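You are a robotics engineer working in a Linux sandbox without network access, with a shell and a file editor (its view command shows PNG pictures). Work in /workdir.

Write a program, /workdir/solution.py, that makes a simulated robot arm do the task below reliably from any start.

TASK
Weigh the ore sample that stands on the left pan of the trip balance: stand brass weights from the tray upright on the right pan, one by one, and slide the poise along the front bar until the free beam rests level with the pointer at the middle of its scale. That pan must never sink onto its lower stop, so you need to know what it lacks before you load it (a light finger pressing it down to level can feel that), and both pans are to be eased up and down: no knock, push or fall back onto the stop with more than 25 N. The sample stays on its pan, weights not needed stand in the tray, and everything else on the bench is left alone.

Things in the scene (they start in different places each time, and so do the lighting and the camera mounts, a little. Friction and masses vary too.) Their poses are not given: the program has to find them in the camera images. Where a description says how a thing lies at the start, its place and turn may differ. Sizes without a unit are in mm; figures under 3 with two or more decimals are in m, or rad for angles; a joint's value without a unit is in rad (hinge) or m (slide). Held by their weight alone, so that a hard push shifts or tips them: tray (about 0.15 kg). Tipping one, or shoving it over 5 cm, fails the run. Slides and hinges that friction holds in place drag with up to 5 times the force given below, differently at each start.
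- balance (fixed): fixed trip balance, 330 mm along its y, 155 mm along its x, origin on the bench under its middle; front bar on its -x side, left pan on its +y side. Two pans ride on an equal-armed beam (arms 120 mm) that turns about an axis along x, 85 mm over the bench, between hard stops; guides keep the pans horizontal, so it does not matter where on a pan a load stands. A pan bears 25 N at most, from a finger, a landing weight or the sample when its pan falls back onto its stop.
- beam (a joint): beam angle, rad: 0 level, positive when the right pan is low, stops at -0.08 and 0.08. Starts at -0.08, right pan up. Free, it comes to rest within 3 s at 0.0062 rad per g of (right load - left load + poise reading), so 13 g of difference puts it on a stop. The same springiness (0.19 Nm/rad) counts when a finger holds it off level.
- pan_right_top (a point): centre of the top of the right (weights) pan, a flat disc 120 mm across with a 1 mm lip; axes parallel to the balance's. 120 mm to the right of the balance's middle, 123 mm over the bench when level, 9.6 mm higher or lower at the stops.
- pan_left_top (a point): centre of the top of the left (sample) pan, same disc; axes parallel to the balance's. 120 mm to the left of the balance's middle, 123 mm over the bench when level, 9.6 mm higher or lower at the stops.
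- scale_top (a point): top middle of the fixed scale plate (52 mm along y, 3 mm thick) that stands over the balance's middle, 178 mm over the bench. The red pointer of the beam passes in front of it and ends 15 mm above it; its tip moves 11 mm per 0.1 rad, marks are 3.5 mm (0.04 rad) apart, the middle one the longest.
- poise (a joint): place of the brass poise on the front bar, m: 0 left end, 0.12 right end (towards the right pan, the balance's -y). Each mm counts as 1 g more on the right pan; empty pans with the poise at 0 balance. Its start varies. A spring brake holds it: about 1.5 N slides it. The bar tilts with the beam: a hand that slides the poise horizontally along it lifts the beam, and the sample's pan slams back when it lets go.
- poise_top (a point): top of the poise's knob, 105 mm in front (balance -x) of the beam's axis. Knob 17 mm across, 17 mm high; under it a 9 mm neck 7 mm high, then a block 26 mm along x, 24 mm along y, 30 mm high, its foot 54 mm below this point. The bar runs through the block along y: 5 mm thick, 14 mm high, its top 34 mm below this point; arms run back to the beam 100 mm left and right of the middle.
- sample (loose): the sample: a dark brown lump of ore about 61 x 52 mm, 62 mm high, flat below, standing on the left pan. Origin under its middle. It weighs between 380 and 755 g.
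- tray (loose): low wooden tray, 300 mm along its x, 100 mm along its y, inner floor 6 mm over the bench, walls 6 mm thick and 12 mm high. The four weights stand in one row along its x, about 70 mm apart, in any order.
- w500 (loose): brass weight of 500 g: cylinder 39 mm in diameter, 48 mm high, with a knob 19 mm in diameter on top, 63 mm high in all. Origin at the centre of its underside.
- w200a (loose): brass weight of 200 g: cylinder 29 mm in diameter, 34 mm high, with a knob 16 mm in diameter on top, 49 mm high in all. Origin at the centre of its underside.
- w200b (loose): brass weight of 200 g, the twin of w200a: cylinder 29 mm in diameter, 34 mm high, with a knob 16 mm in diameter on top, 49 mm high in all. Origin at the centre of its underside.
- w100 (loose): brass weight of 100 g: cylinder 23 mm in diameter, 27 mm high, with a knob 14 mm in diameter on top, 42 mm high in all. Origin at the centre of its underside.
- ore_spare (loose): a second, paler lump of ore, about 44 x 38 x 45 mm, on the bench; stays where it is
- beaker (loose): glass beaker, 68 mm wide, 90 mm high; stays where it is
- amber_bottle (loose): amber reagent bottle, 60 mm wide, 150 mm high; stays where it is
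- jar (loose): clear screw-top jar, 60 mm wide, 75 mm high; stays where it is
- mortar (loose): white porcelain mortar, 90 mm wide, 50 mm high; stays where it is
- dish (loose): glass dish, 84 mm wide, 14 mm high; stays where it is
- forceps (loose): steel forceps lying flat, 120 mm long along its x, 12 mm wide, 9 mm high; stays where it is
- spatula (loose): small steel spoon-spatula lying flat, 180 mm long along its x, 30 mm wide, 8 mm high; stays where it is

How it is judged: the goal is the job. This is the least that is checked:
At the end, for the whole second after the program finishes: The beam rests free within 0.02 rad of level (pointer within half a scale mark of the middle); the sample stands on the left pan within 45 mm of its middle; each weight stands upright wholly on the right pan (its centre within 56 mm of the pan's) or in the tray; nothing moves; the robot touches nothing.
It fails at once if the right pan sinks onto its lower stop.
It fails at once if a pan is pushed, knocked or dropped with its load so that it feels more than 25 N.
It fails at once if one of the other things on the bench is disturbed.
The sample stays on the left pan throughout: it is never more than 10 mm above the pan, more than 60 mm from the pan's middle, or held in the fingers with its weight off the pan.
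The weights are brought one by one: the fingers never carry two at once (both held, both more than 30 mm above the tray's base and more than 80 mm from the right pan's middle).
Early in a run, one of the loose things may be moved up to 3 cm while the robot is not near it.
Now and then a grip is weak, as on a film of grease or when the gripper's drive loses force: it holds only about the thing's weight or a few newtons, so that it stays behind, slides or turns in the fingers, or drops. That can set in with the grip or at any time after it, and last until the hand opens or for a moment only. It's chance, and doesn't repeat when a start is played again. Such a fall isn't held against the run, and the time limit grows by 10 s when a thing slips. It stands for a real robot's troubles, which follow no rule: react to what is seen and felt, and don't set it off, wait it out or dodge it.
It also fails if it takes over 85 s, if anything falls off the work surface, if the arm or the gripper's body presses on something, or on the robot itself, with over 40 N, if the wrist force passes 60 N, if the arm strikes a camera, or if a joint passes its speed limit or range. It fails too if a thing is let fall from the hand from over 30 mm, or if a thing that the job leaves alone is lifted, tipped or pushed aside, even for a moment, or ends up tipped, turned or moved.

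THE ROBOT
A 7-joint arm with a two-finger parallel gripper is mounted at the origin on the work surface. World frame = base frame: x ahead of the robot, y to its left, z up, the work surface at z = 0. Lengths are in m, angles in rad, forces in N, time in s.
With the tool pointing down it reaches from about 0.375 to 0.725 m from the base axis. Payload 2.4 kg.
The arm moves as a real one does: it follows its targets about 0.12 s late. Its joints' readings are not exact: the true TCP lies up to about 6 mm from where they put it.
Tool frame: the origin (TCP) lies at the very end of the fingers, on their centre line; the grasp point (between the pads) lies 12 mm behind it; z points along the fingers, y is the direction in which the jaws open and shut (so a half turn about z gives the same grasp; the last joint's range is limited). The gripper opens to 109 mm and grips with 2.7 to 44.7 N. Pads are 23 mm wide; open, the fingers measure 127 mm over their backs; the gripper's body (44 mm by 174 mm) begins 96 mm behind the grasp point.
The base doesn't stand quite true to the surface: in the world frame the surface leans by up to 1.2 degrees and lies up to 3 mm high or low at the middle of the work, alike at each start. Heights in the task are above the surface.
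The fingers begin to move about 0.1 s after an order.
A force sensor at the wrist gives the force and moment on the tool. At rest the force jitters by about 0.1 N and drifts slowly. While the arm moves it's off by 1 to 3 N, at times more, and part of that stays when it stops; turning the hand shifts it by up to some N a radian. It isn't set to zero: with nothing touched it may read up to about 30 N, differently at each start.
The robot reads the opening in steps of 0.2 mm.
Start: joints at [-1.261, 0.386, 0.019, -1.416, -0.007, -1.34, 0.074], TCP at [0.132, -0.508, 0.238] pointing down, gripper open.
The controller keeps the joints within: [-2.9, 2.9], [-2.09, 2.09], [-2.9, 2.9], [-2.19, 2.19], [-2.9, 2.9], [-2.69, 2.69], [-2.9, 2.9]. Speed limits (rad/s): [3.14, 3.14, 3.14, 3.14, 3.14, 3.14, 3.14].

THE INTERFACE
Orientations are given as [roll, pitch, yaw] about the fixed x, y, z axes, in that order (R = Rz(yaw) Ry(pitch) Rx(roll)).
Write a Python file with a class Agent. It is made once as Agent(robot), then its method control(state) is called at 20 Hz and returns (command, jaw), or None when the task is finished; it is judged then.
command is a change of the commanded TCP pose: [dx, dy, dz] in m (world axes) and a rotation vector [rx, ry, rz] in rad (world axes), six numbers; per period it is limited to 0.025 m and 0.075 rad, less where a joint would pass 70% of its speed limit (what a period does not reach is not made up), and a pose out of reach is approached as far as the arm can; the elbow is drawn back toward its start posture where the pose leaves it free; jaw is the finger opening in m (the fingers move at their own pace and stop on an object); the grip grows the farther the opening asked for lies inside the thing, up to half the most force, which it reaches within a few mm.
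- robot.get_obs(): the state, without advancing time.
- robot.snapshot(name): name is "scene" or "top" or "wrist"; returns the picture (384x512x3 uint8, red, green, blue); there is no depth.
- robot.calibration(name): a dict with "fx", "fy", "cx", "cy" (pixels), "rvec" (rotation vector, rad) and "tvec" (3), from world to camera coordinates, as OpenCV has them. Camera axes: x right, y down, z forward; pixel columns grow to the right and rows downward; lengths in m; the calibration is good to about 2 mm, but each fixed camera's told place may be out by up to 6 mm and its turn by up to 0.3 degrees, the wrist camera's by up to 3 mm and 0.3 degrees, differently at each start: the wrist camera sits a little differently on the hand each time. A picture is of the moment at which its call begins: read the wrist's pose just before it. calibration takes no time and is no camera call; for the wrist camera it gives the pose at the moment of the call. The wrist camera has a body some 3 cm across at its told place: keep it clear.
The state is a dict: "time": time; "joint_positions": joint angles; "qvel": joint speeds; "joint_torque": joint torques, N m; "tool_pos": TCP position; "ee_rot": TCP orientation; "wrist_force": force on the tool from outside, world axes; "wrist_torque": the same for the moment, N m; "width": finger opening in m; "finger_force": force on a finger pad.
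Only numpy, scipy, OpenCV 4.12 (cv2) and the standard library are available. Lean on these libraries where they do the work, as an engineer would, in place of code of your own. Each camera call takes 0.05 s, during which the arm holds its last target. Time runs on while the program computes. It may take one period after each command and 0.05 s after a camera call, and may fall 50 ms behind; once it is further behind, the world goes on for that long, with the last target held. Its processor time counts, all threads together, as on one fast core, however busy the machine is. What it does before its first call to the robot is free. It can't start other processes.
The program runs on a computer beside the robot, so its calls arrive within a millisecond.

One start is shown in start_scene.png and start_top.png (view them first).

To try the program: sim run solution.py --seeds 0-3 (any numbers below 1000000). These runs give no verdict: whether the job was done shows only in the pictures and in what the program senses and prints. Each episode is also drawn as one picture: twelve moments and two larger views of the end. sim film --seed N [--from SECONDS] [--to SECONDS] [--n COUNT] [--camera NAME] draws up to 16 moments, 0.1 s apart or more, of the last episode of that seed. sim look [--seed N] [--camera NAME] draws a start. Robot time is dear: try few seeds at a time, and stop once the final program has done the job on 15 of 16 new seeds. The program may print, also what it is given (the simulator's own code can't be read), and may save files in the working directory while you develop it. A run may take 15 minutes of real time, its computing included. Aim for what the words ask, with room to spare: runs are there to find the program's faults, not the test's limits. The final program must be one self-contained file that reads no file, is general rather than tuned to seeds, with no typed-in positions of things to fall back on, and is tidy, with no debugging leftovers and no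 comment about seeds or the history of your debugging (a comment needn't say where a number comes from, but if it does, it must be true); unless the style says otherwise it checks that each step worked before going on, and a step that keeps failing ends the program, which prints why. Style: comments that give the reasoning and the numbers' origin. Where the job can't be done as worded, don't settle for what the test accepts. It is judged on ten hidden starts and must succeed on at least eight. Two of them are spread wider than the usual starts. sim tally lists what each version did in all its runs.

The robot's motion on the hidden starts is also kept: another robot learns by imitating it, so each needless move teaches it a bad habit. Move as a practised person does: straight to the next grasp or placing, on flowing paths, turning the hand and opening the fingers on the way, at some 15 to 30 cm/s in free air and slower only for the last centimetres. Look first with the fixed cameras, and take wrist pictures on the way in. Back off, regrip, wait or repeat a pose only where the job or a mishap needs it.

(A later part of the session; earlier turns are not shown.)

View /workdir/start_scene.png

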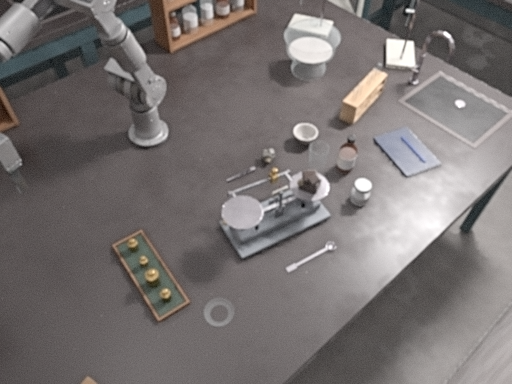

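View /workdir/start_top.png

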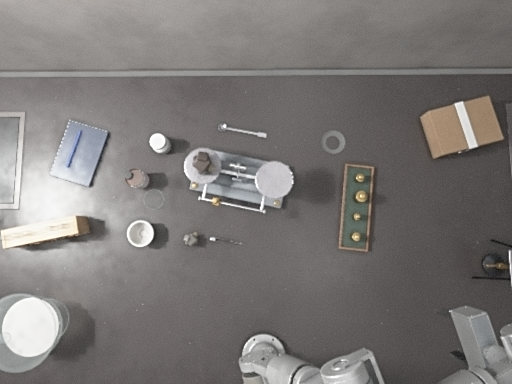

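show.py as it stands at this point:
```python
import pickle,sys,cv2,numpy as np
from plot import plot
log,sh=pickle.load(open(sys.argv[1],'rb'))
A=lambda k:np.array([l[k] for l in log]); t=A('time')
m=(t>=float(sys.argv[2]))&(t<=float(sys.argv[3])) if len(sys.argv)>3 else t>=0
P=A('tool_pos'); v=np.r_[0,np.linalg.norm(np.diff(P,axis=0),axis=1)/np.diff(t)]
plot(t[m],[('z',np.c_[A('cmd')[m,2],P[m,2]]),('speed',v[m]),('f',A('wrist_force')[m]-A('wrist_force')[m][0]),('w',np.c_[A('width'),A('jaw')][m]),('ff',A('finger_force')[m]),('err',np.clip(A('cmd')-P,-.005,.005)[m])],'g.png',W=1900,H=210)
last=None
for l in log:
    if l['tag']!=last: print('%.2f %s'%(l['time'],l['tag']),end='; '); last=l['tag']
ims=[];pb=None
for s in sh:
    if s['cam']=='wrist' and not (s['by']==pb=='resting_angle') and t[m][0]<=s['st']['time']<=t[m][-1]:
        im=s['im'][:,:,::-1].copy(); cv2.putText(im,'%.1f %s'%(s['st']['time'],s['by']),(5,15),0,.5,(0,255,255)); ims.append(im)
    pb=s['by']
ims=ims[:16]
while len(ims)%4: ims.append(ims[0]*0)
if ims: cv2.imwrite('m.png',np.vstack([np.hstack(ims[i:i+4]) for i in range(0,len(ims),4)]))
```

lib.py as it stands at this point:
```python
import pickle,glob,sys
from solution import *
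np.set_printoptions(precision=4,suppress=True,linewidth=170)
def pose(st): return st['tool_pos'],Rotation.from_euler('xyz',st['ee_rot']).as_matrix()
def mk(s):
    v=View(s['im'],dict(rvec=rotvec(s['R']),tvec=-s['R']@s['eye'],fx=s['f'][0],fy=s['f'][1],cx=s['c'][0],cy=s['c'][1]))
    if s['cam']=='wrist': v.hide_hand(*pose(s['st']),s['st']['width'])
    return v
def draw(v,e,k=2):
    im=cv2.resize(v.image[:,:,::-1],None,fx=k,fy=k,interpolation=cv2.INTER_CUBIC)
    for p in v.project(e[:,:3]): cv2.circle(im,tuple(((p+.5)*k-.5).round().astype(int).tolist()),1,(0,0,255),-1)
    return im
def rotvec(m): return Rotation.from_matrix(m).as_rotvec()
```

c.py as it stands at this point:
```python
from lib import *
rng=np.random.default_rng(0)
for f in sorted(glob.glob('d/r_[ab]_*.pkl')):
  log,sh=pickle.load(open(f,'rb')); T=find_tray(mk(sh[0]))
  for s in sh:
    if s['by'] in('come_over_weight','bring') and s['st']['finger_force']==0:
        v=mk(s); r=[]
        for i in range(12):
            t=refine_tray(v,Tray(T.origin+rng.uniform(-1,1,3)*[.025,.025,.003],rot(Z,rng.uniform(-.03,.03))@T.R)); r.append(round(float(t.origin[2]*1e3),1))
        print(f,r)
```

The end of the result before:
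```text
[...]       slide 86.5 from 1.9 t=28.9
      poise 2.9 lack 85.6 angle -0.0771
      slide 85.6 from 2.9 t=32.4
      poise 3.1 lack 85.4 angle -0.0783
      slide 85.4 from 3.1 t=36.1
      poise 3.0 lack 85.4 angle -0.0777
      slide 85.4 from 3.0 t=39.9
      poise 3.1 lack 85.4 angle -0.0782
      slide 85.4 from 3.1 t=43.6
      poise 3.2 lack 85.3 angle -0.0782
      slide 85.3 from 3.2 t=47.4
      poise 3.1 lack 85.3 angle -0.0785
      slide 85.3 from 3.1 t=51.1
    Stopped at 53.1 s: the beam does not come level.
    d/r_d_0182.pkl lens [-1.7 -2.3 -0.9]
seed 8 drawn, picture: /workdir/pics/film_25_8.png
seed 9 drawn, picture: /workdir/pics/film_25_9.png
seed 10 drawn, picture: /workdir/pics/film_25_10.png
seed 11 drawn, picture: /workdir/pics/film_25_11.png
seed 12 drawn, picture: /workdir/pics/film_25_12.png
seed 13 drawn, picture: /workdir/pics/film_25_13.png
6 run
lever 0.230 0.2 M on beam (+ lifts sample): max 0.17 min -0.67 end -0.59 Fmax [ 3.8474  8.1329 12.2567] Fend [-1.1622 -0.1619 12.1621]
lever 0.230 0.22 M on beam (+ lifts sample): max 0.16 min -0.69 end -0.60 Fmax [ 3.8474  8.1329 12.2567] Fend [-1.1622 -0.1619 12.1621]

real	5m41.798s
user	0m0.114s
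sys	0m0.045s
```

```bash
cd /workdir; python3 show.py d/r_d_0182.pkl 8 34; echo; cp m.png m2.png; sim film --seed 10 --from 15.5 --to 28.5 --n 16; sim film --seed 12 --from 9 --to 26 --n 16; python3 - <<'E'
import pickle,numpy as np
np.set_printoptions(precision=3,suppress=True,linewidth=170)
for f in ('0182','0013'):
  log,sh=pickle.load(open('d/r_d_%s.pkl'%f,'rb'))
  for l in log[::20]:
    if 9<l['time']<34: print('%.1f'%l['time'],l['tag'][-25:],l['joint_positions'],(l['cmd']-l['tool_pos'])*1e3,l['ee_rot'])
E
```

View /workdir/m2.png

```text
0.00 weigh/glide; 3.25 weigh/touch_down/touch_down; 3.95 weigh/touch_down/touch_down/wait; 4.10 weigh/glide; 4.65 weigh/wait; 5.30 weigh/glide; 6.25 bring/come_over_weight/glide; 7.80 bring/grasp/glide; 8.65 bring/grasp/wait; 8.75 bring/grasp/grip/wait; 8.95 bring/grasp/grip; 9.10 bring/carry/glide; 10.50 bring/carry/brake; 10.70 bring/find_again/brake; 10.75 bring/find_again/glide; 11.15 bring/find_again/watch_for/watch_for/wait; 11.50 bring/find_again/glide; 12.75 bring/find_again/watch_for/watch_for/wait; 13.10 bring/grasp/glide; 16.10 bring/grasp/touch_down/touch_down; 16.80 bring/grasp/wait; 16.90 bring/grasp/grip/wait; 17.10 bring/grasp/grip; 17.25 bring/carry/glide; 22.00 bring/carry/touch_down/touch_down; 23.30 bring/carry/touch_down/touch_down/wait; 23.45 bring/carry/let_go; 23.70 bring/carry/glide; 24.30 bring/find_again/brake; 24.35 bring/find_again/glide; 24.95 bring/find_again/watch_for/watch_for/wait; 25.30 level_beam/come_over_poise/glide; 28.90 level_beam/slide_poise/slide_poise/glide; 29.65 level_beam/slide_poise/slide_poise/wait; 29.85 level_beam/slide_poise/slide_poise/grip/wait; 30.05 level_beam/slide_poise/slide_poise/grip; 30.35 level_beam/slide_poise/slide_poise/let_go; 30.65 level_beam/read_beam/glide; 31.60 level_beam/read_beam/wait; 32.35 level_beam/slide_poise/slide_poise/glide; 33.40 level_beam/slide_poise/slide_poise/wait; 33.60 level_beam/slide_poise/slide_poise/grip/wait; 33.80 level_beam/slide_poise/slide_poise/grip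; 34.10 level_beam/slide_poise/slide_poise/let_go; 34.40 level_beam/read_beam/glide; 35.35 level_beam/read_beam/wait; 36.10 level_beam/slide_poise/slide_poise/glide; 37.15 level_beam/slide_poise/slide_poise/wait; 37.35 level_beam/slide_poise/slide_poise/grip/wait; 37.55 level_beam/slide_poise/slide_poise/grip; 37.85 level_beam/slide_poise/slide_poise/let_go; 38.15 level_beam/read_beam/glide; 39.10 level_beam/read_beam/wait; 39.85 level_beam/slide_poise/slide_poise/glide; 40.90 level_beam/slide_poise/slide_poise/wait; 41.10 level_beam/slide_poise/slide_poise/grip/wait; 41.30 level_beam/slide_poise/slide_poise/grip; 41.60 level_beam/slide_poise/slide_poise/let_go; 41.90 level_beam/read_beam/glide; 42.85 level_beam/read_beam/wait; 43.60 level_beam/slide_poise/slide_poise/glide; 44.65 level_beam/slide_poise/slide_poise/wait; 44.85 level_beam/slide_poise/slide_poise/grip/wait; 45.05 level_beam/slide_poise/slide_poise/grip; 45.35 level_beam/slide_poise/slide_poise/let_go; 45.65 level_beam/read_beam/glide; 46.60 level_beam/read_beam/wait; 47.35 level_beam/slide_poise/slide_poise/glide; 48.40 level_beam/slide_poise/slide_poise/wait; 48.60 level_beam/slide_poise/slide_poise/grip/wait; 48.80 level_beam/slide_poise/slide_poise/grip; 49.10 level_beam/slide_poise/slide_poise/let_go; 49.40 level_beam/read_beam/glide; 50.35 level_beam/read_beam/wait; 51.10 level_beam/slide_poise/slide_poise/glide; 52.15 level_beam/slide_poise/slide_poise/wait; 52.35 level_beam/slide_poise/slide_poise/grip/wait; 52.55 level_beam/slide_poise/slide_poise/grip; 52.85 level_beam/slide_poise/slide_poise/let_go; 53.15 ; 
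picture: /workdir/pics/part_0_10.png
picture: /workdir/pics/part_1_12.png
9.3 bring/carry/glide [-0.629  0.562 -0.041 -1.811  0.027 -0.77   1.003] [ 0.55   1.153 11.87 ] [ 3.14  -0.002 -1.686]
10.3 bring/carry/glide [-0.542  0.38  -0.013 -1.583  0.003 -1.186  1.137] [29.582 26.022  4.11 ] [ 3.134  0.001 -1.692]
11.3 /watch_for/watch_for/wait [-0.4    0.443  0.02  -1.549 -0.012 -1.154  1.311] [ 1.181  1.407 -1.764] [ 3.137 -0.001 -1.687]
12.4 bring/find_again/glide [-0.298  0.213 -0.008 -1.761 -0.    -1.168  1.381] [-31.684  26.904  -2.848] [ 3.141 -0.002 -1.687]
13.5 bring/grasp/glide [-0.23   0.09  -0.036 -1.916  0.051 -1.151  1.313] [ 0.904 -2.323 -1.793] [ 3.137  0.046 -1.6  ]
14.5 bring/grasp/glide [-0.475  0.407  0.069 -1.642  0.189 -1.552  0.417] [ 0.421  1.256 -2.312] [ 3.138  0.505 -0.871]
15.5 bring/grasp/glide [-0.472  0.49   0.067 -1.711  0.187 -1.422  0.375] [  0.067   1.1   -28.966] [ 3.14   0.522 -0.854]
16.5 asp/touch_down/touch_down [-0.472  0.654  0.069 -1.805  0.189 -1.167  0.329] [ 0.464  0.751 -3.2  ] [ 3.139  0.522 -0.854]
17.5 bring/carry/glide [-0.472  0.653  0.069 -1.807  0.189 -1.174  0.331] [ 2.711 -0.541 23.735] [ 3.136  0.529 -0.855]
18.5 bring/carry/glide [-0.46   0.427  0.082 -1.527  0.193 -1.656  0.446] [10.687  1.49   6.1  ] [ 3.138  0.518 -0.854]
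19.5 bring/carry/glide [-0.288  0.299  0.144 -1.557 -0.01  -1.4    0.246] [14.579 -0.831 -1.898] [-3.137  0.117 -0.392]
20.5 bring/carry/glide [-0.516  0.162  0.161 -1.848  0.534 -0.775 -1.093] [18.176 -0.869 -2.567] [ 3.14  -0.577  0.413]
21.5 bring/carry/glide [-0.838  0.537  0.325 -1.633  0.978 -1.104 -1.984] [  3.757   0.918 -15.937] [ 3.128 -1.008  0.905]
22.5 rry/touch_down/touch_down [-0.854  0.666  0.351 -1.636  1.    -1.072 -2.114] [ 0.46   1.096 -3.285] [ 3.135 -1.048  0.935]
23.5 bring/carry/let_go [-0.854  0.682  0.353 -1.642  1.007 -1.061 -2.133] [-0.135 -0.188 -2.874] [ 3.14  -1.052  0.93 ]
24.5 bring/find_again/glide [-0.92   0.631  0.333 -1.61   0.961 -1.168 -2.088] [ 0.941  1.289 10.657] [ 3.139 -1.048  0.93 ]
25.6 eam/come_over_poise/glide [-0.919  0.542  0.334 -1.567  0.95  -1.229 -1.975] [-0.635  3.572 -1.863] [ 3.131 -1.043  0.926]
26.6 eam/come_over_poise/glide [-0.603  0.186  0.199 -1.947  1.001 -0.626 -1.524] [-3.817 14.204 -3.236] [ 3.14  -0.825  0.379]
27.6 eam/come_over_poise/glide [ 0.283  0.163 -0.173 -1.952 -0.257 -0.526  0.605] [-5.587 40.32  -0.595] [-3.077 -0.535 -0.314]
28.6 eam/come_over_poise/glide [ 0.455  0.338 -0.222 -1.676 -0.133 -0.966  1.5  ] [-2.049 27.172 -9.094] [-2.993 -0.205 -1.197]
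29.6 de_poise/slide_poise/wait [ 0.408  0.482 -0.216 -1.82  -0.055 -0.692  1.709] [-3.736 30.931 -5.638] [-2.972 -0.119 -1.455]
30.6 evel_beam/read_beam/glide [ 0.394  0.489 -0.193 -1.832 -0.076 -0.674  1.726] [-4.214 30.289  3.096] [-2.972 -0.121 -1.451]
31.6 level_beam/read_beam/wait [ 0.287  0.323 -0.178 -1.699 -0.078 -0.954  1.606] [-4.64  28.117  1.587] [-2.97  -0.121 -1.453]
32.9 e_poise/slide_poise/glide [ 0.311  0.352 -0.147 -1.735 -0.1   -0.894  1.677] [ -2.883  47.513 -22.275] [-2.968 -0.12  -1.454]
33.9 de_poise/slide_poise/grip [ 0.355  0.474 -0.142 -1.84  -0.117 -0.677  1.761] [-4.604 30.4    0.068] [-2.97  -0.121 -1.452]
9.3 bring/carry/glide [-0.631  0.713  0.035 -1.45  -0.032 -0.988  0.87 ] [ 2.608 -0.344 34.708] [ 3.133  0.002 -1.457]
10.3 bring/grasp/glide [-0.6    0.589  0.052 -1.302 -0.034 -1.254  0.912] [ 1.504  1.335 -1.041] [ 3.137 -0.001 -1.458]
11.4 bring/grasp/glide [-0.712  0.722  0.229 -1.064 -0.083 -1.548  0.39 ] [ 0.825 -0.426 -5.098] [ 3.139  0.191 -0.907]
12.4 bring/grasp/glide [-0.57   0.996  0.313 -0.665 -0.428 -1.974 -0.355] [ 0.643 -0.402 -4.027] [-3.141  0.494 -0.052]
13.4 bring/grasp/glide [-0.528  1.034  0.227 -0.62  -0.41  -1.978 -0.435] [  0.139   0.873 -14.372] [3.139 0.521 0.001]
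14.4 asp/touch_down/touch_down [-0.516  1.109  0.155 -0.775 -0.348 -1.747 -0.391] [ 0.388  0.794 -3.446] [3.139 0.522 0.001]
15.4 bring/carry/glide [-0.504  1.12   0.119 -0.773 -0.32  -1.734 -0.401] [ 0.773  0.03  12.476] [3.141 0.523 0.001]
16.4 bring/carry/glide [-0.459  1.057  0.138 -0.376 -0.368 -2.176 -0.504] [ 6.782 13.071  6.918] [3.137 0.516 0.002]
17.4 bring/carry/glide [-0.462  0.533  0.15  -1.2   -0.026 -1.357 -0.686] [ 9.8   15.216 -1.033] [-3.138 -0.076  0.356]
18.4 bring/carry/glide [-0.899  0.516  0.464 -1.562  0.79  -1.017 -1.749] [10.371 19.846 -0.147] [ 3.122 -0.905  0.842]
19.4 rry/touch_down/touch_down [-0.904  0.687  0.498 -1.612  0.936 -0.967 -2.015] [ 0.697  0.491 -3.985] [ 3.137 -1.049  0.902]
20.4 rry/touch_down/touch_down [-0.883  0.706  0.464 -1.613  0.96  -0.966 -2.052] [ 0.544  0.682 -3.06 ] [ 3.136 -1.048  0.901]
21.4 bring/carry/glide [-0.869  0.716  0.44  -1.614  0.975 -0.973 -2.072] [-3.971 -7.047  6.985] [-3.139 -1.049  0.895]
22.4 bring/find_again/glide [-0.92   0.597  0.402 -1.552  0.937 -1.14  -1.957] [ 0.442  1.197 16.436] [ 3.135 -1.049  0.902]
23.5 bring/find_again/glide [-0.881  0.501  0.356 -1.603  0.967 -1.069 -1.876] [ 0.457  1.22  -1.495] [ 3.135 -1.002  0.799]
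24.5 bring/find_again/glide [-0.232  0.258 -0.025 -1.771  0.455 -0.514 -0.662] [ 4.233 -4.593  0.259] [-3.132 -0.672  0.076]
25.5 bring/find_again/glide [ 0.189  0.57  -0.381 -1.225  0.058 -1.175  0.739] [ 3.843 -6.131 -0.862] [-3.111 -0.25  -0.876]
26.5 bring/find_again/glide [ 0.013  0.68  -0.245 -0.956  0.145 -1.482  1.219] [ 2.741 -1.186 -1.299] [-3.108 -0.021 -1.406]
27.5 bring/find_again/glide [-0.031  0.666 -0.134 -0.962  0.07  -1.481  1.274] [ 1.448  1.319 -0.42 ] [-3.109 -0.023 -1.415]
28.6 ng/come_over_weight/glide [-0.116  0.56  -0.092 -1.155  0.039 -1.39   1.204] [-34.346 -31.993  -5.095] [-3.11  -0.023 -1.405]
29.6 ng/come_over_weight/glide [-0.539  0.358 -0.168 -1.569  0.072 -1.18   0.689] [-23.732 -19.968 -13.674] [-3.11  -0.025 -1.411]
30.6 bring/grasp/glide [-0.686  0.529 -0.126 -1.811  0.109 -0.766  0.539] [  1.275   2.143 -21.852] [-3.107 -0.028 -1.411]
31.7 bring/carry/glide [-0.702  0.519 -0.102 -1.809  0.09  -0.789  0.564] [ 3.102 -1.057 38.815] [-3.114 -0.016 -1.417]
32.7 bring/carry/glide [-0.504  0.416 -0.04  -1.563  0.022 -1.126  0.869] [36.19  24.005 -0.3  ] [-3.111 -0.021 -1.42 ]
33.8 bring/carry/glide [-0.215  0.673  0.071 -1.124 -0.054 -1.305  1.263] [  5.766   1.011 -10.376] [-3.106 -0.02  -1.41 ]
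```

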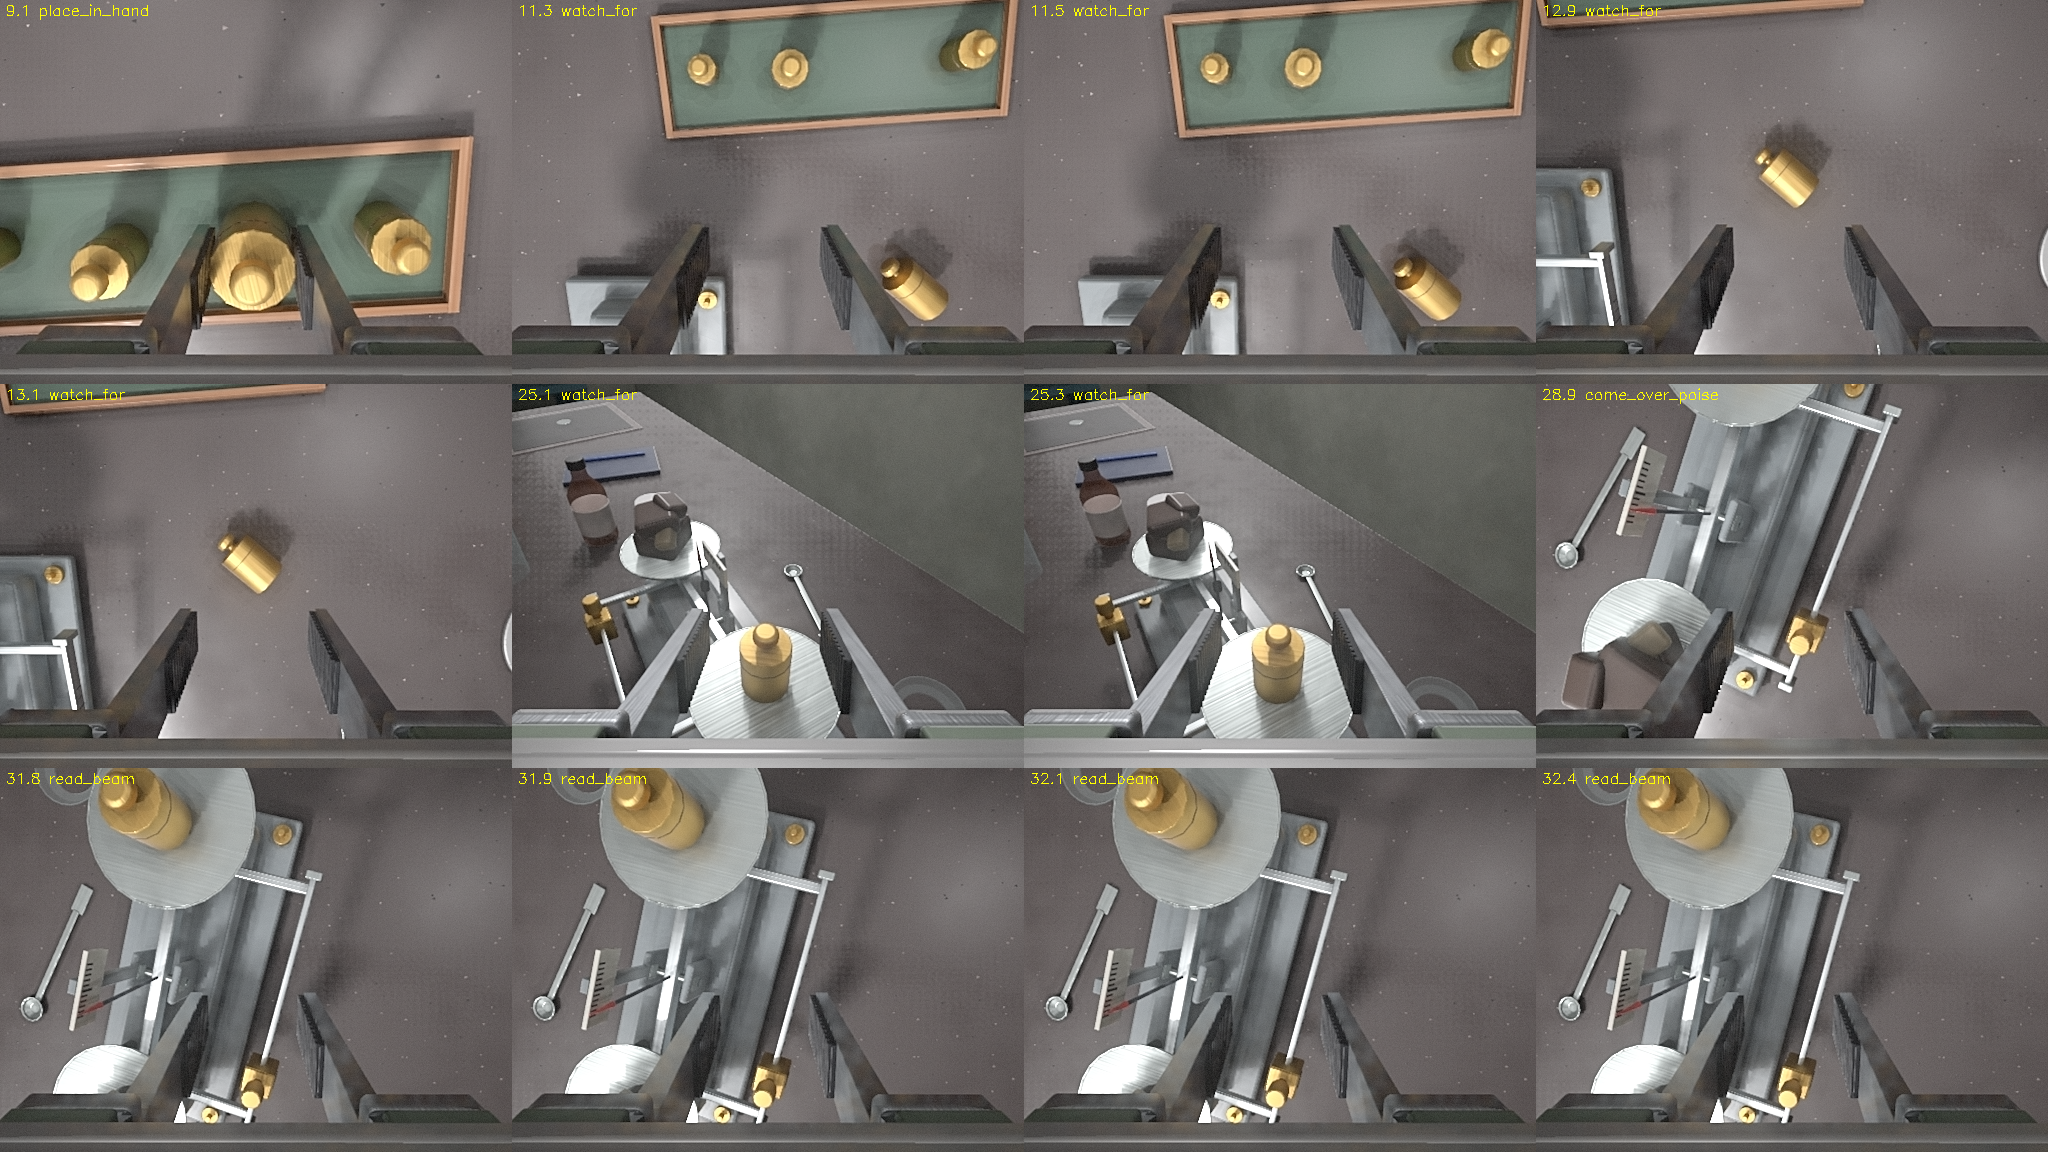

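View /workdir/pics/part_1_12.png

```bash
cd /workdir; cat > c.py <<'E'
from lib import *
L=[l for f in glob.glob('d/r_[cd]_*.pkl') for l in pickle.load(open(f,'rb'))[0][::10]]+pickle.load(open('d/p1.pkl','rb'))[0][:340:5]
P=np.array([l['tool_pos'] for l in L]); Zt=np.array([pose(l)[1][:,2] for l in L]); Q=np.array([l['joint_positions'] for l in L])
def res(x):
    d,h,a,b,ph=x; return np.linalg.norm(P-d*Zt-h*Z,axis=1)-np.sqrt(a*a+b*b+2*a*b*np.cos(Q[:,3]+ph))
r=least_squares(res,[.3,.34,.4,.39,0]); print(r.x,np.abs(r.fun).max(),Q[:,3].min(),Q[:,3].max())
D=np.linalg.norm(P-r.x[0]*Zt-r.x[1]*Z,axis=1); 
for q in (-2.15,-1.9,-1.5,-1,-.6,-.4): print(q,D[np.abs(Q[:,3]-q).argmin()])
ims=[]
for f in ('0584','0013','0391'):
    log,sh=pickle.load(open('d/r_d_%s.pkl'%f,'rb')); S=[s for s in sh if s['by']=='watch_for']
    ims+=[s['im'][:,:,::-1] for s in (S[1],S[3],S[-1])]
cv2.imwrite('m.png',np.vstack([np.hstack(ims[i:i+3]) for i in (0,3,6)]))
E
python3 c.py
```

View /workdir/m.png

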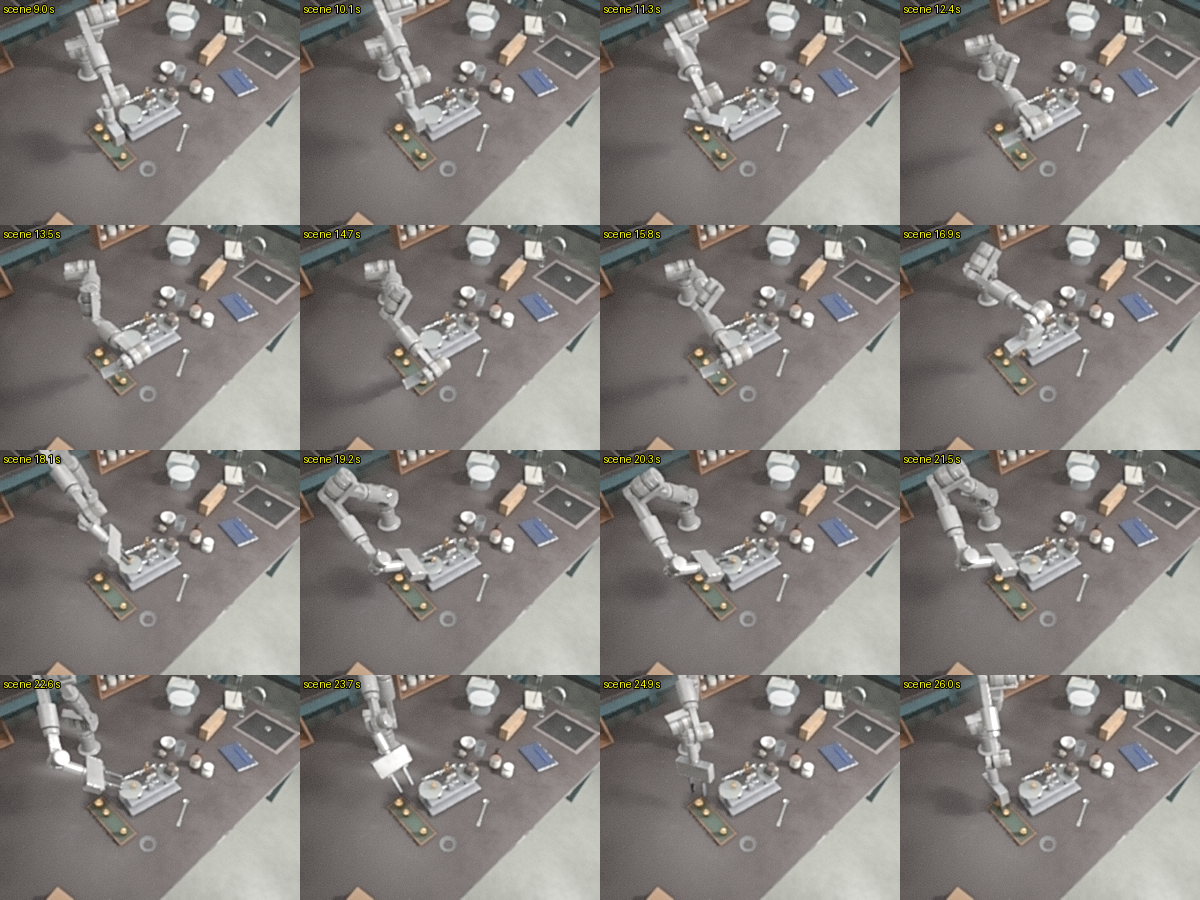

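```text
[ 0.33    0.2216  0.4808  0.3542 -0.0338] 0.021944846059368306 -2.1890091874623696 -0.37589941391244647
-2.15 0.4209797628749876
-1.9 0.48652334267054015
-1.5 0.6059967555859579
-1 0.72915602767675
-0.6 0.7902671681521005
-0.4 0.8097055510629
```

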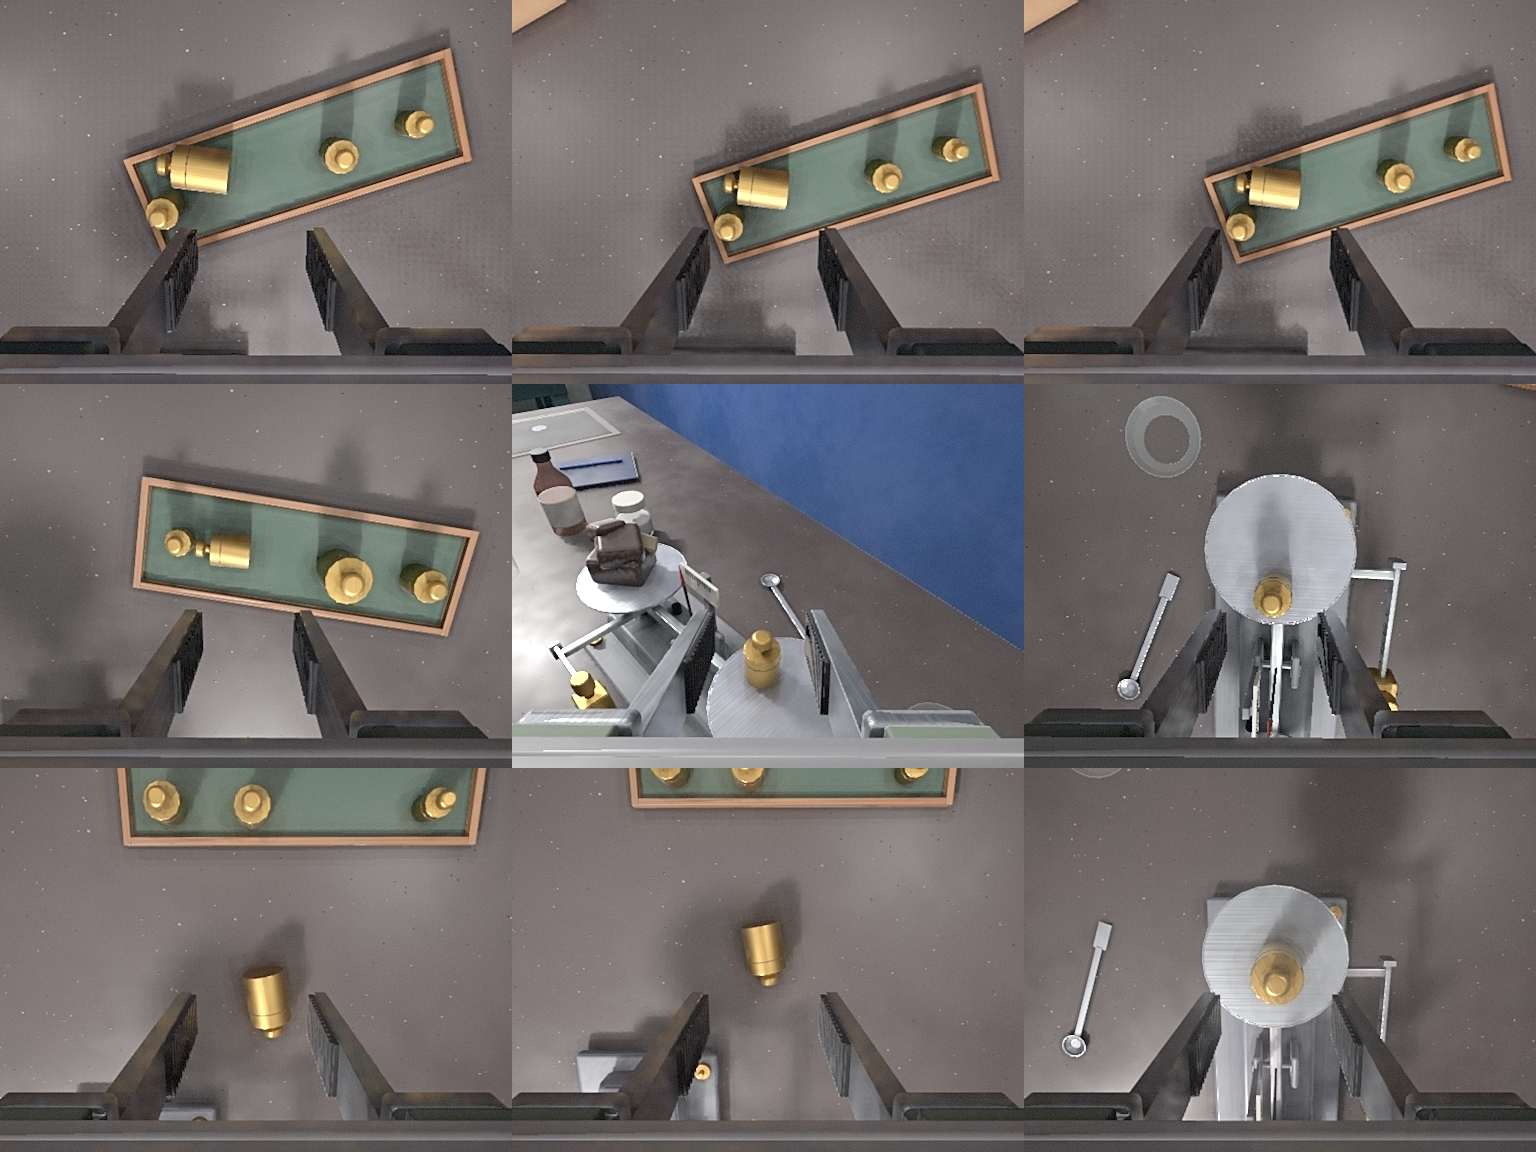

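```bash
cd /workdir; cat > c.py <<'E'
from lib import *
for f in ('d/r_d_0391.pkl',):
  log,sh=pickle.load(open(f,'rb')); b=Balance(**[s for s in sh if s['bal']][-1]['bal'])
  L=[l for l in log if l['tag'].startswith('make_room/slide') and 'glide' not in l['tag']]
  for l in L: print('%.2f'%l['time'],l['tag'][-8:],((l['tool_pos']-L[4]['tool_pos'])@b.R*1e3).round(1),((l['cmd']-l['tool_pos'])@b.R*1e3).round(1),((l['wrist_force']-L[4]['wrist_force'])@b.R).round(1),round(l['finger_force'],1),(l['ee_rot']-L[4]['ee_rot']).round(4))
E
python3 c.py
```

```text
8.00 ise/wait [ 0.3 -0.1  7. ] [-0.1  0.8 -9.9] [ 0.   0.3 -0.2] 0.0 [-6.2817  0.0006 -0.0015]
8.05 ise/wait [ 0.2 -0.1  3.8] [-0.1  0.8 -6.6] [ 0.7  0.  -0.4] 0.0 [-6.282   0.0004 -0.0011]
8.10 ise/wait [ 0.1 -0.1  1.7] [ 0.1  0.8 -4.6] [-0.2 -0.1 -0.1] 0.0 [ 0.0006  0.0003 -0.0007]
8.15 ise/wait [ 0.1 -0.   0.6] [ 0.1  0.8 -3.5] [0.  0.3 0.1] 0.0 [ 0.0003  0.0001 -0.0004]
8.20 rip/wait [0. 0. 0.] [ 0.2  0.7 -2.8] [0. 0. 0.] 0.0 [0. 0. 0.]
8.25 rip/wait [-0.1  0.1 -0.4] [ 0.2  0.7 -2.4] [-0.1 -0.1  0.5] 0.0 [-0.0003 -0.0001  0.0003]
8.30 rip/wait [-0.1  0.1 -0.7] [ 0.3  0.6 -2.1] [0.  0.1 0.1] 0.0 [-0.0007 -0.0001  0.0005]
8.35 rip/wait [-0.2  0.1 -0.9] [ 0.4  0.6 -1.9] [-0.4 -0.   0.3] 0.0 [-0.001  -0.0002  0.0007]
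8.40 ise/grip [-0.3  0.1 -1.1] [ 0.5  0.6 -1.7] [-0.   0.4 -0. ] 0.0 [-0.0013 -0.0002  0.0009]
8.45 ise/grip [-0.4  0.1 -1.3] [ 0.6  0.6 -1.5] [0.  0.2 0.1] 0.0 [-0.0016 -0.0003  0.001 ]
8.50 ise/grip [ 0.1  0.2 -1.4] [ 0.1  0.5 -1.4] [0.1 0.2 2.3] 22.4 [-0.0001 -0.0003  0.0003]
8.55 de_poise [ 0.   0.2 -1.4] [ 0.1  1.3 -1.4] [ 0.2 -0.1  2.8] 22.3 [-0.     -0.0003  0.0004]
8.60 de_poise [ 0.1  0.2 -1.4] [ 0.1  2.8 -1.3] [0.3 0.2 3.2] 22.3 [ 0.0001 -0.0004  0.0005]
8.65 de_poise [ 0.1  0.2 -1.4] [ 0.1  5.  -1.2] [-0.1 -0.4  3.3] 22.3 [ 0.0003 -0.0009  0.0007]
8.70 de_poise [ 0.1  0.2 -1.4] [ 0.1  8.  -1.1] [ 0.1 -1.   2.2] 22.3 [ 0.0004 -0.0023  0.001 ]
8.75 de_poise [ 0.1  0.2 -1.4] [ 0.1 11.5 -1.1] [ 0.2 -2.9  1.1] 22.3 [ 0.0002 -0.0052  0.0014]
8.80 de_poise [ 0.   0.2 -1.3] [ 0.1 14.9 -1.1] [ 2.3 -3.8 -2.6] 22.3 [-6.2823 -0.0065  0.    ]
8.85 de_poise [ 0.   1.2 -1.3] [ 0.2 17.4 -1.4] [ 2.9 -8.1 -4.6] 22.3 [ 0.0006 -0.0088 -0.0004]
8.90 de_poise [-0.   3.9 -1.5] [ 0.3 18.2 -2. ] [ 3.8 -7.8 -6.6] 22.3 [ 0.0002 -0.009  -0.0005]
8.95 de_poise [-0.   7.  -1.8] [ 0.4 18.6 -2.4] [ 2.4 -7.6 -7.6] 22.3 [-0.0004 -0.009  -0.0005]
9.00 de_poise [-0.  10.4 -2.1] [ 0.5 18.7 -2.6] [ 2.1 -7.5 -4.6] 22.3 [-0.0009 -0.0091 -0.0004]
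9.05 de_poise [-0.1 13.7 -2.4] [ 0.5 18.8 -2.7] [ 1.3 -7.9 -3.1] 22.3 [-0.0013 -0.0091 -0.0004]
9.10 de_poise [-0.1 17.2 -2.7] [ 0.6 18.9 -2.7] [ 0.1 -7.3 -0.9] 22.3 [-0.0015 -0.0092 -0.0004]
9.15 de_poise [-0.1 20.6 -3. ] [ 0.6 18.9 -2.7] [ 0.7 -7.1  0.2] 22.3 [-0.0018 -0.0092 -0.0004]
9.20 de_poise [-0.1 24.1 -3.3] [ 0.6 18.9 -2.7] [ 0.6 -7.2  0.5] 22.3 [-0.0021 -0.0093 -0.0004]
9.25 de_poise [-0.2 27.6 -3.6] [ 0.7 19.  -2.7] [ 0.4 -7.6  0.6] 22.3 [-0.0023 -0.0094 -0.0004]
9.30 de_poise [-0.2 31.1 -3.9] [ 0.7 19.  -2.7] [ 0.6 -7.3  0.5] 22.3 [-0.0025 -0.0094 -0.0004]
9.35 de_poise [-0.2 34.5 -4.1] [ 0.7 19.  -2.7] [ 0.8 -7.   0.6] 22.3 [-0.0026 -0.0095 -0.0004]
9.40 de_poise [-0.3 38.  -4.4] [ 0.7 19.  -2.7] [ 0.8 -7.   1.1] 22.3 [-0.0026 -0.0095 -0.0004]
9.45 de_poise [-0.3 41.5 -4.7] [ 0.8 19.  -2.6] [ 0.3 -7.4  1.3] 22.3 [-0.0026 -0.0096 -0.0004]
9.50 de_poise [-0.3 44.9 -5. ] [ 0.8 19.1 -2.6] [ 0.3 -7.5  2.4] 22.3 [-0.0024 -0.0096 -0.0004]
9.55 de_poise [-0.3 48.4 -5.3] [ 0.8 19.1 -2.5] [ 1.4 -7.1  3.3] 22.3 [-0.0023 -0.0097 -0.0004]
9.60 de_poise [-0.4 51.9 -5.6] [ 0.8 19.1 -2.4] [ 0.5 -6.6  4.4] 22.3 [-0.002  -0.0097 -0.0004]
9.65 de_poise [-0.4 55.4 -5.9] [ 0.9 19.1 -2.3] [ 1.  -6.9  4.2] 22.3 [-0.0018 -0.0097 -0.0004]
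9.70 de_poise [-0.4 58.8 -6.2] [ 0.9 19.1 -2.2] [ 1.6 -6.8  4. ] 22.3 [-0.0019 -0.0097 -0.0004]
9.75 de_poise [-0.4 62.2 -6.4] [ 0.9 19.2 -2.1] [ 1.2 -7.1  3.9] 22.3 [-0.0019 -0.0097 -0.0004]
9.80 de_poise [-0.5 65.7 -6.7] [ 1.  19.2 -2. ] [ 1.6 -7.5  3.3] 22.3 [-0.002  -0.0098 -0.0004]
9.85 de_poise [-0.5 69.1 -7. ] [ 1.  19.  -1.9] [ 1.8 -7.8  3.1] 22.3 [-0.0022 -0.0099 -0.0004]
9.90 de_poise [-0.5 72.5 -7.2] [ 1.1 18.3 -1.9] [ 1.9 -7.3  2.9] 22.3 [-0.0024 -0.0099 -0.0004]
9.95 de_poise [-0.6 75.8 -7.5] [ 1.2 17.4 -1.8] [ 1.8 -7.2  1.9] 22.3 [-0.0025 -0.01   -0.0004]
10.00 de_poise [-0.6 78.9 -7.7] [ 1.2 16.4 -1.8] [ 1.3 -6.7  1.9] 22.3 [-0.0027 -0.0101 -0.0004]
10.05 de_poise [-0.6 81.8 -8. ] [ 1.2 15.3 -1.7] [ 0.9 -6.8  2.3] 22.3 [-0.0029 -0.0101 -0.0004]
10.10 de_poise [-0.6 84.3 -8.2] [ 1.3 14.3 -1.6] [ 1.  -7.1  2.4] 22.3 [-0.0032 -0.0102 -0.0004]
10.15 de_poise [-0.6 86.4 -8.3] [ 1.3 13.4 -1.5] [ 0.8 -7.   1.8] 22.3 [-0.0033 -0.0104 -0.0004]
10.20 de_poise [-0.6 88.2 -8.5] [ 1.3 12.7 -1.4] [ 1.4 -6.8  2.5] 22.3 [-0.0034 -0.0106 -0.0004]
10.25 de_poise [-0.7 89.7 -8.6] [ 1.3 12.1 -1.3] [ 1.5 -6.8  1.9] 22.3 [-0.0035 -0.0108 -0.0004]
10.30 de_poise [-0.7 91.  -8.7] [ 1.4 11.5 -1.3] [ 1.7 -7.1  1.9] 22.3 [-0.0036 -0.0107 -0.0004]
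10.35 de_poise [-0.7 92.1 -8.8] [ 1.4 11.  -1.2] [ 1.4 -7.2  1.7] 22.3 [-0.0037 -0.0108 -0.0005]
10.40 de_poise [-0.7 93.  -8.9] [ 1.4 10.6 -1.2] [ 1.7 -6.9  1.4] 22.3 [-0.0037 -0.0108 -0.0005]
10.45 de_poise [-0.7 93.8 -8.9] [ 1.5 10.3 -1.2] [ 1.4 -6.7  1.6] 22.3 [-0.0038 -0.0109 -0.0005]
10.50 de_poise [-0.7 94.4 -9. ] [ 1.5 10.1 -1.1] [ 1.2 -6.8  1.6] 22.3 [-0.0039 -0.0109 -0.0005]
10.55 de_poise [-0.7 95.  -9. ] [ 1.5  9.9 -1.1] [ 1.3 -6.9  1.6] 22.3 [-0.004  -0.0109 -0.0005]
10.60 de_poise [-0.7 95.4 -9.1] [ 1.5  9.9 -1.1] [ 1.4 -6.9  1.6] 22.3 [-0.0041 -0.011  -0.0005]
10.65 de_poise [-0.7 95.8 -9.1] [ 1.6  9.8 -1.1] [ 1.5 -7.1  1.1] 22.3 [-0.0042 -0.011  -0.0005]
10.70 de_poise [-0.7 96.2 -9.1] [ 1.6  9.8 -1.1] [ 1.4 -6.9  1.3] 22.3 [-0.0042 -0.011  -0.0005]
10.75 de_poise [-0.7 96.6 -9.1] [ 1.6  9.9 -1.1] [ 1.4 -6.8  1.5] 22.3 [-0.0043 -0.011  -0.0005]
10.80 de_poise [-0.7 97.  -9.2] [ 1.6 -1.6 -1.2] [ 1.5 -6.9  1.2] 22.3 [-0.0044 -0.0111 -0.0005]
10.85 ise/wait [-0.7 97.3 -9.2] [ 1.6 -1.9 -1.1] [ 1.3 -6.2  2.2] 22.3 [-0.0044 -0.0105 -0.0005]
10.90 ise/wait [-0.7 97.2 -9.3] [ 1.6 -1.8 -1.1] [ 0.2 -1.3  6.3] 22.3 [-0.0048 -0.0058 -0.0001]
10.95 e/let_go [-0.7 97.2 -9.4] [ 1.6 -1.8 -1. ] [-0.6 -0.7 11.1] 22.3 [-0.0055 -0.0018  0.0001]
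11.00 e/let_go [-0.7 97.2 -9.4] [ 1.6 -1.8 -0.9] [-1.4 -0.8 12.4] 22.3 [-0.0059 -0.0018  0.0019]
11.05 e/let_go [-0.7 97.2 -9.4] [ 1.6 -1.8 -0.9] [-1.3 -0.1 12.3] 22.3 [-0.006  -0.0001  0.0015]
11.10 e/let_go [ -1.2  97.7 -10. ] [ 2.1 -2.3 -0.4] [-0.2  0.7 -0.4] 0.0 [-0.007   0.0017  0.0049]
11.15 e/let_go [ -0.8  98.  -10. ] [ 1.7 -2.6 -0.4] [-0.3  0.2 -0.4] 0.0 [-0.0057  0.0019  0.006 ]
```

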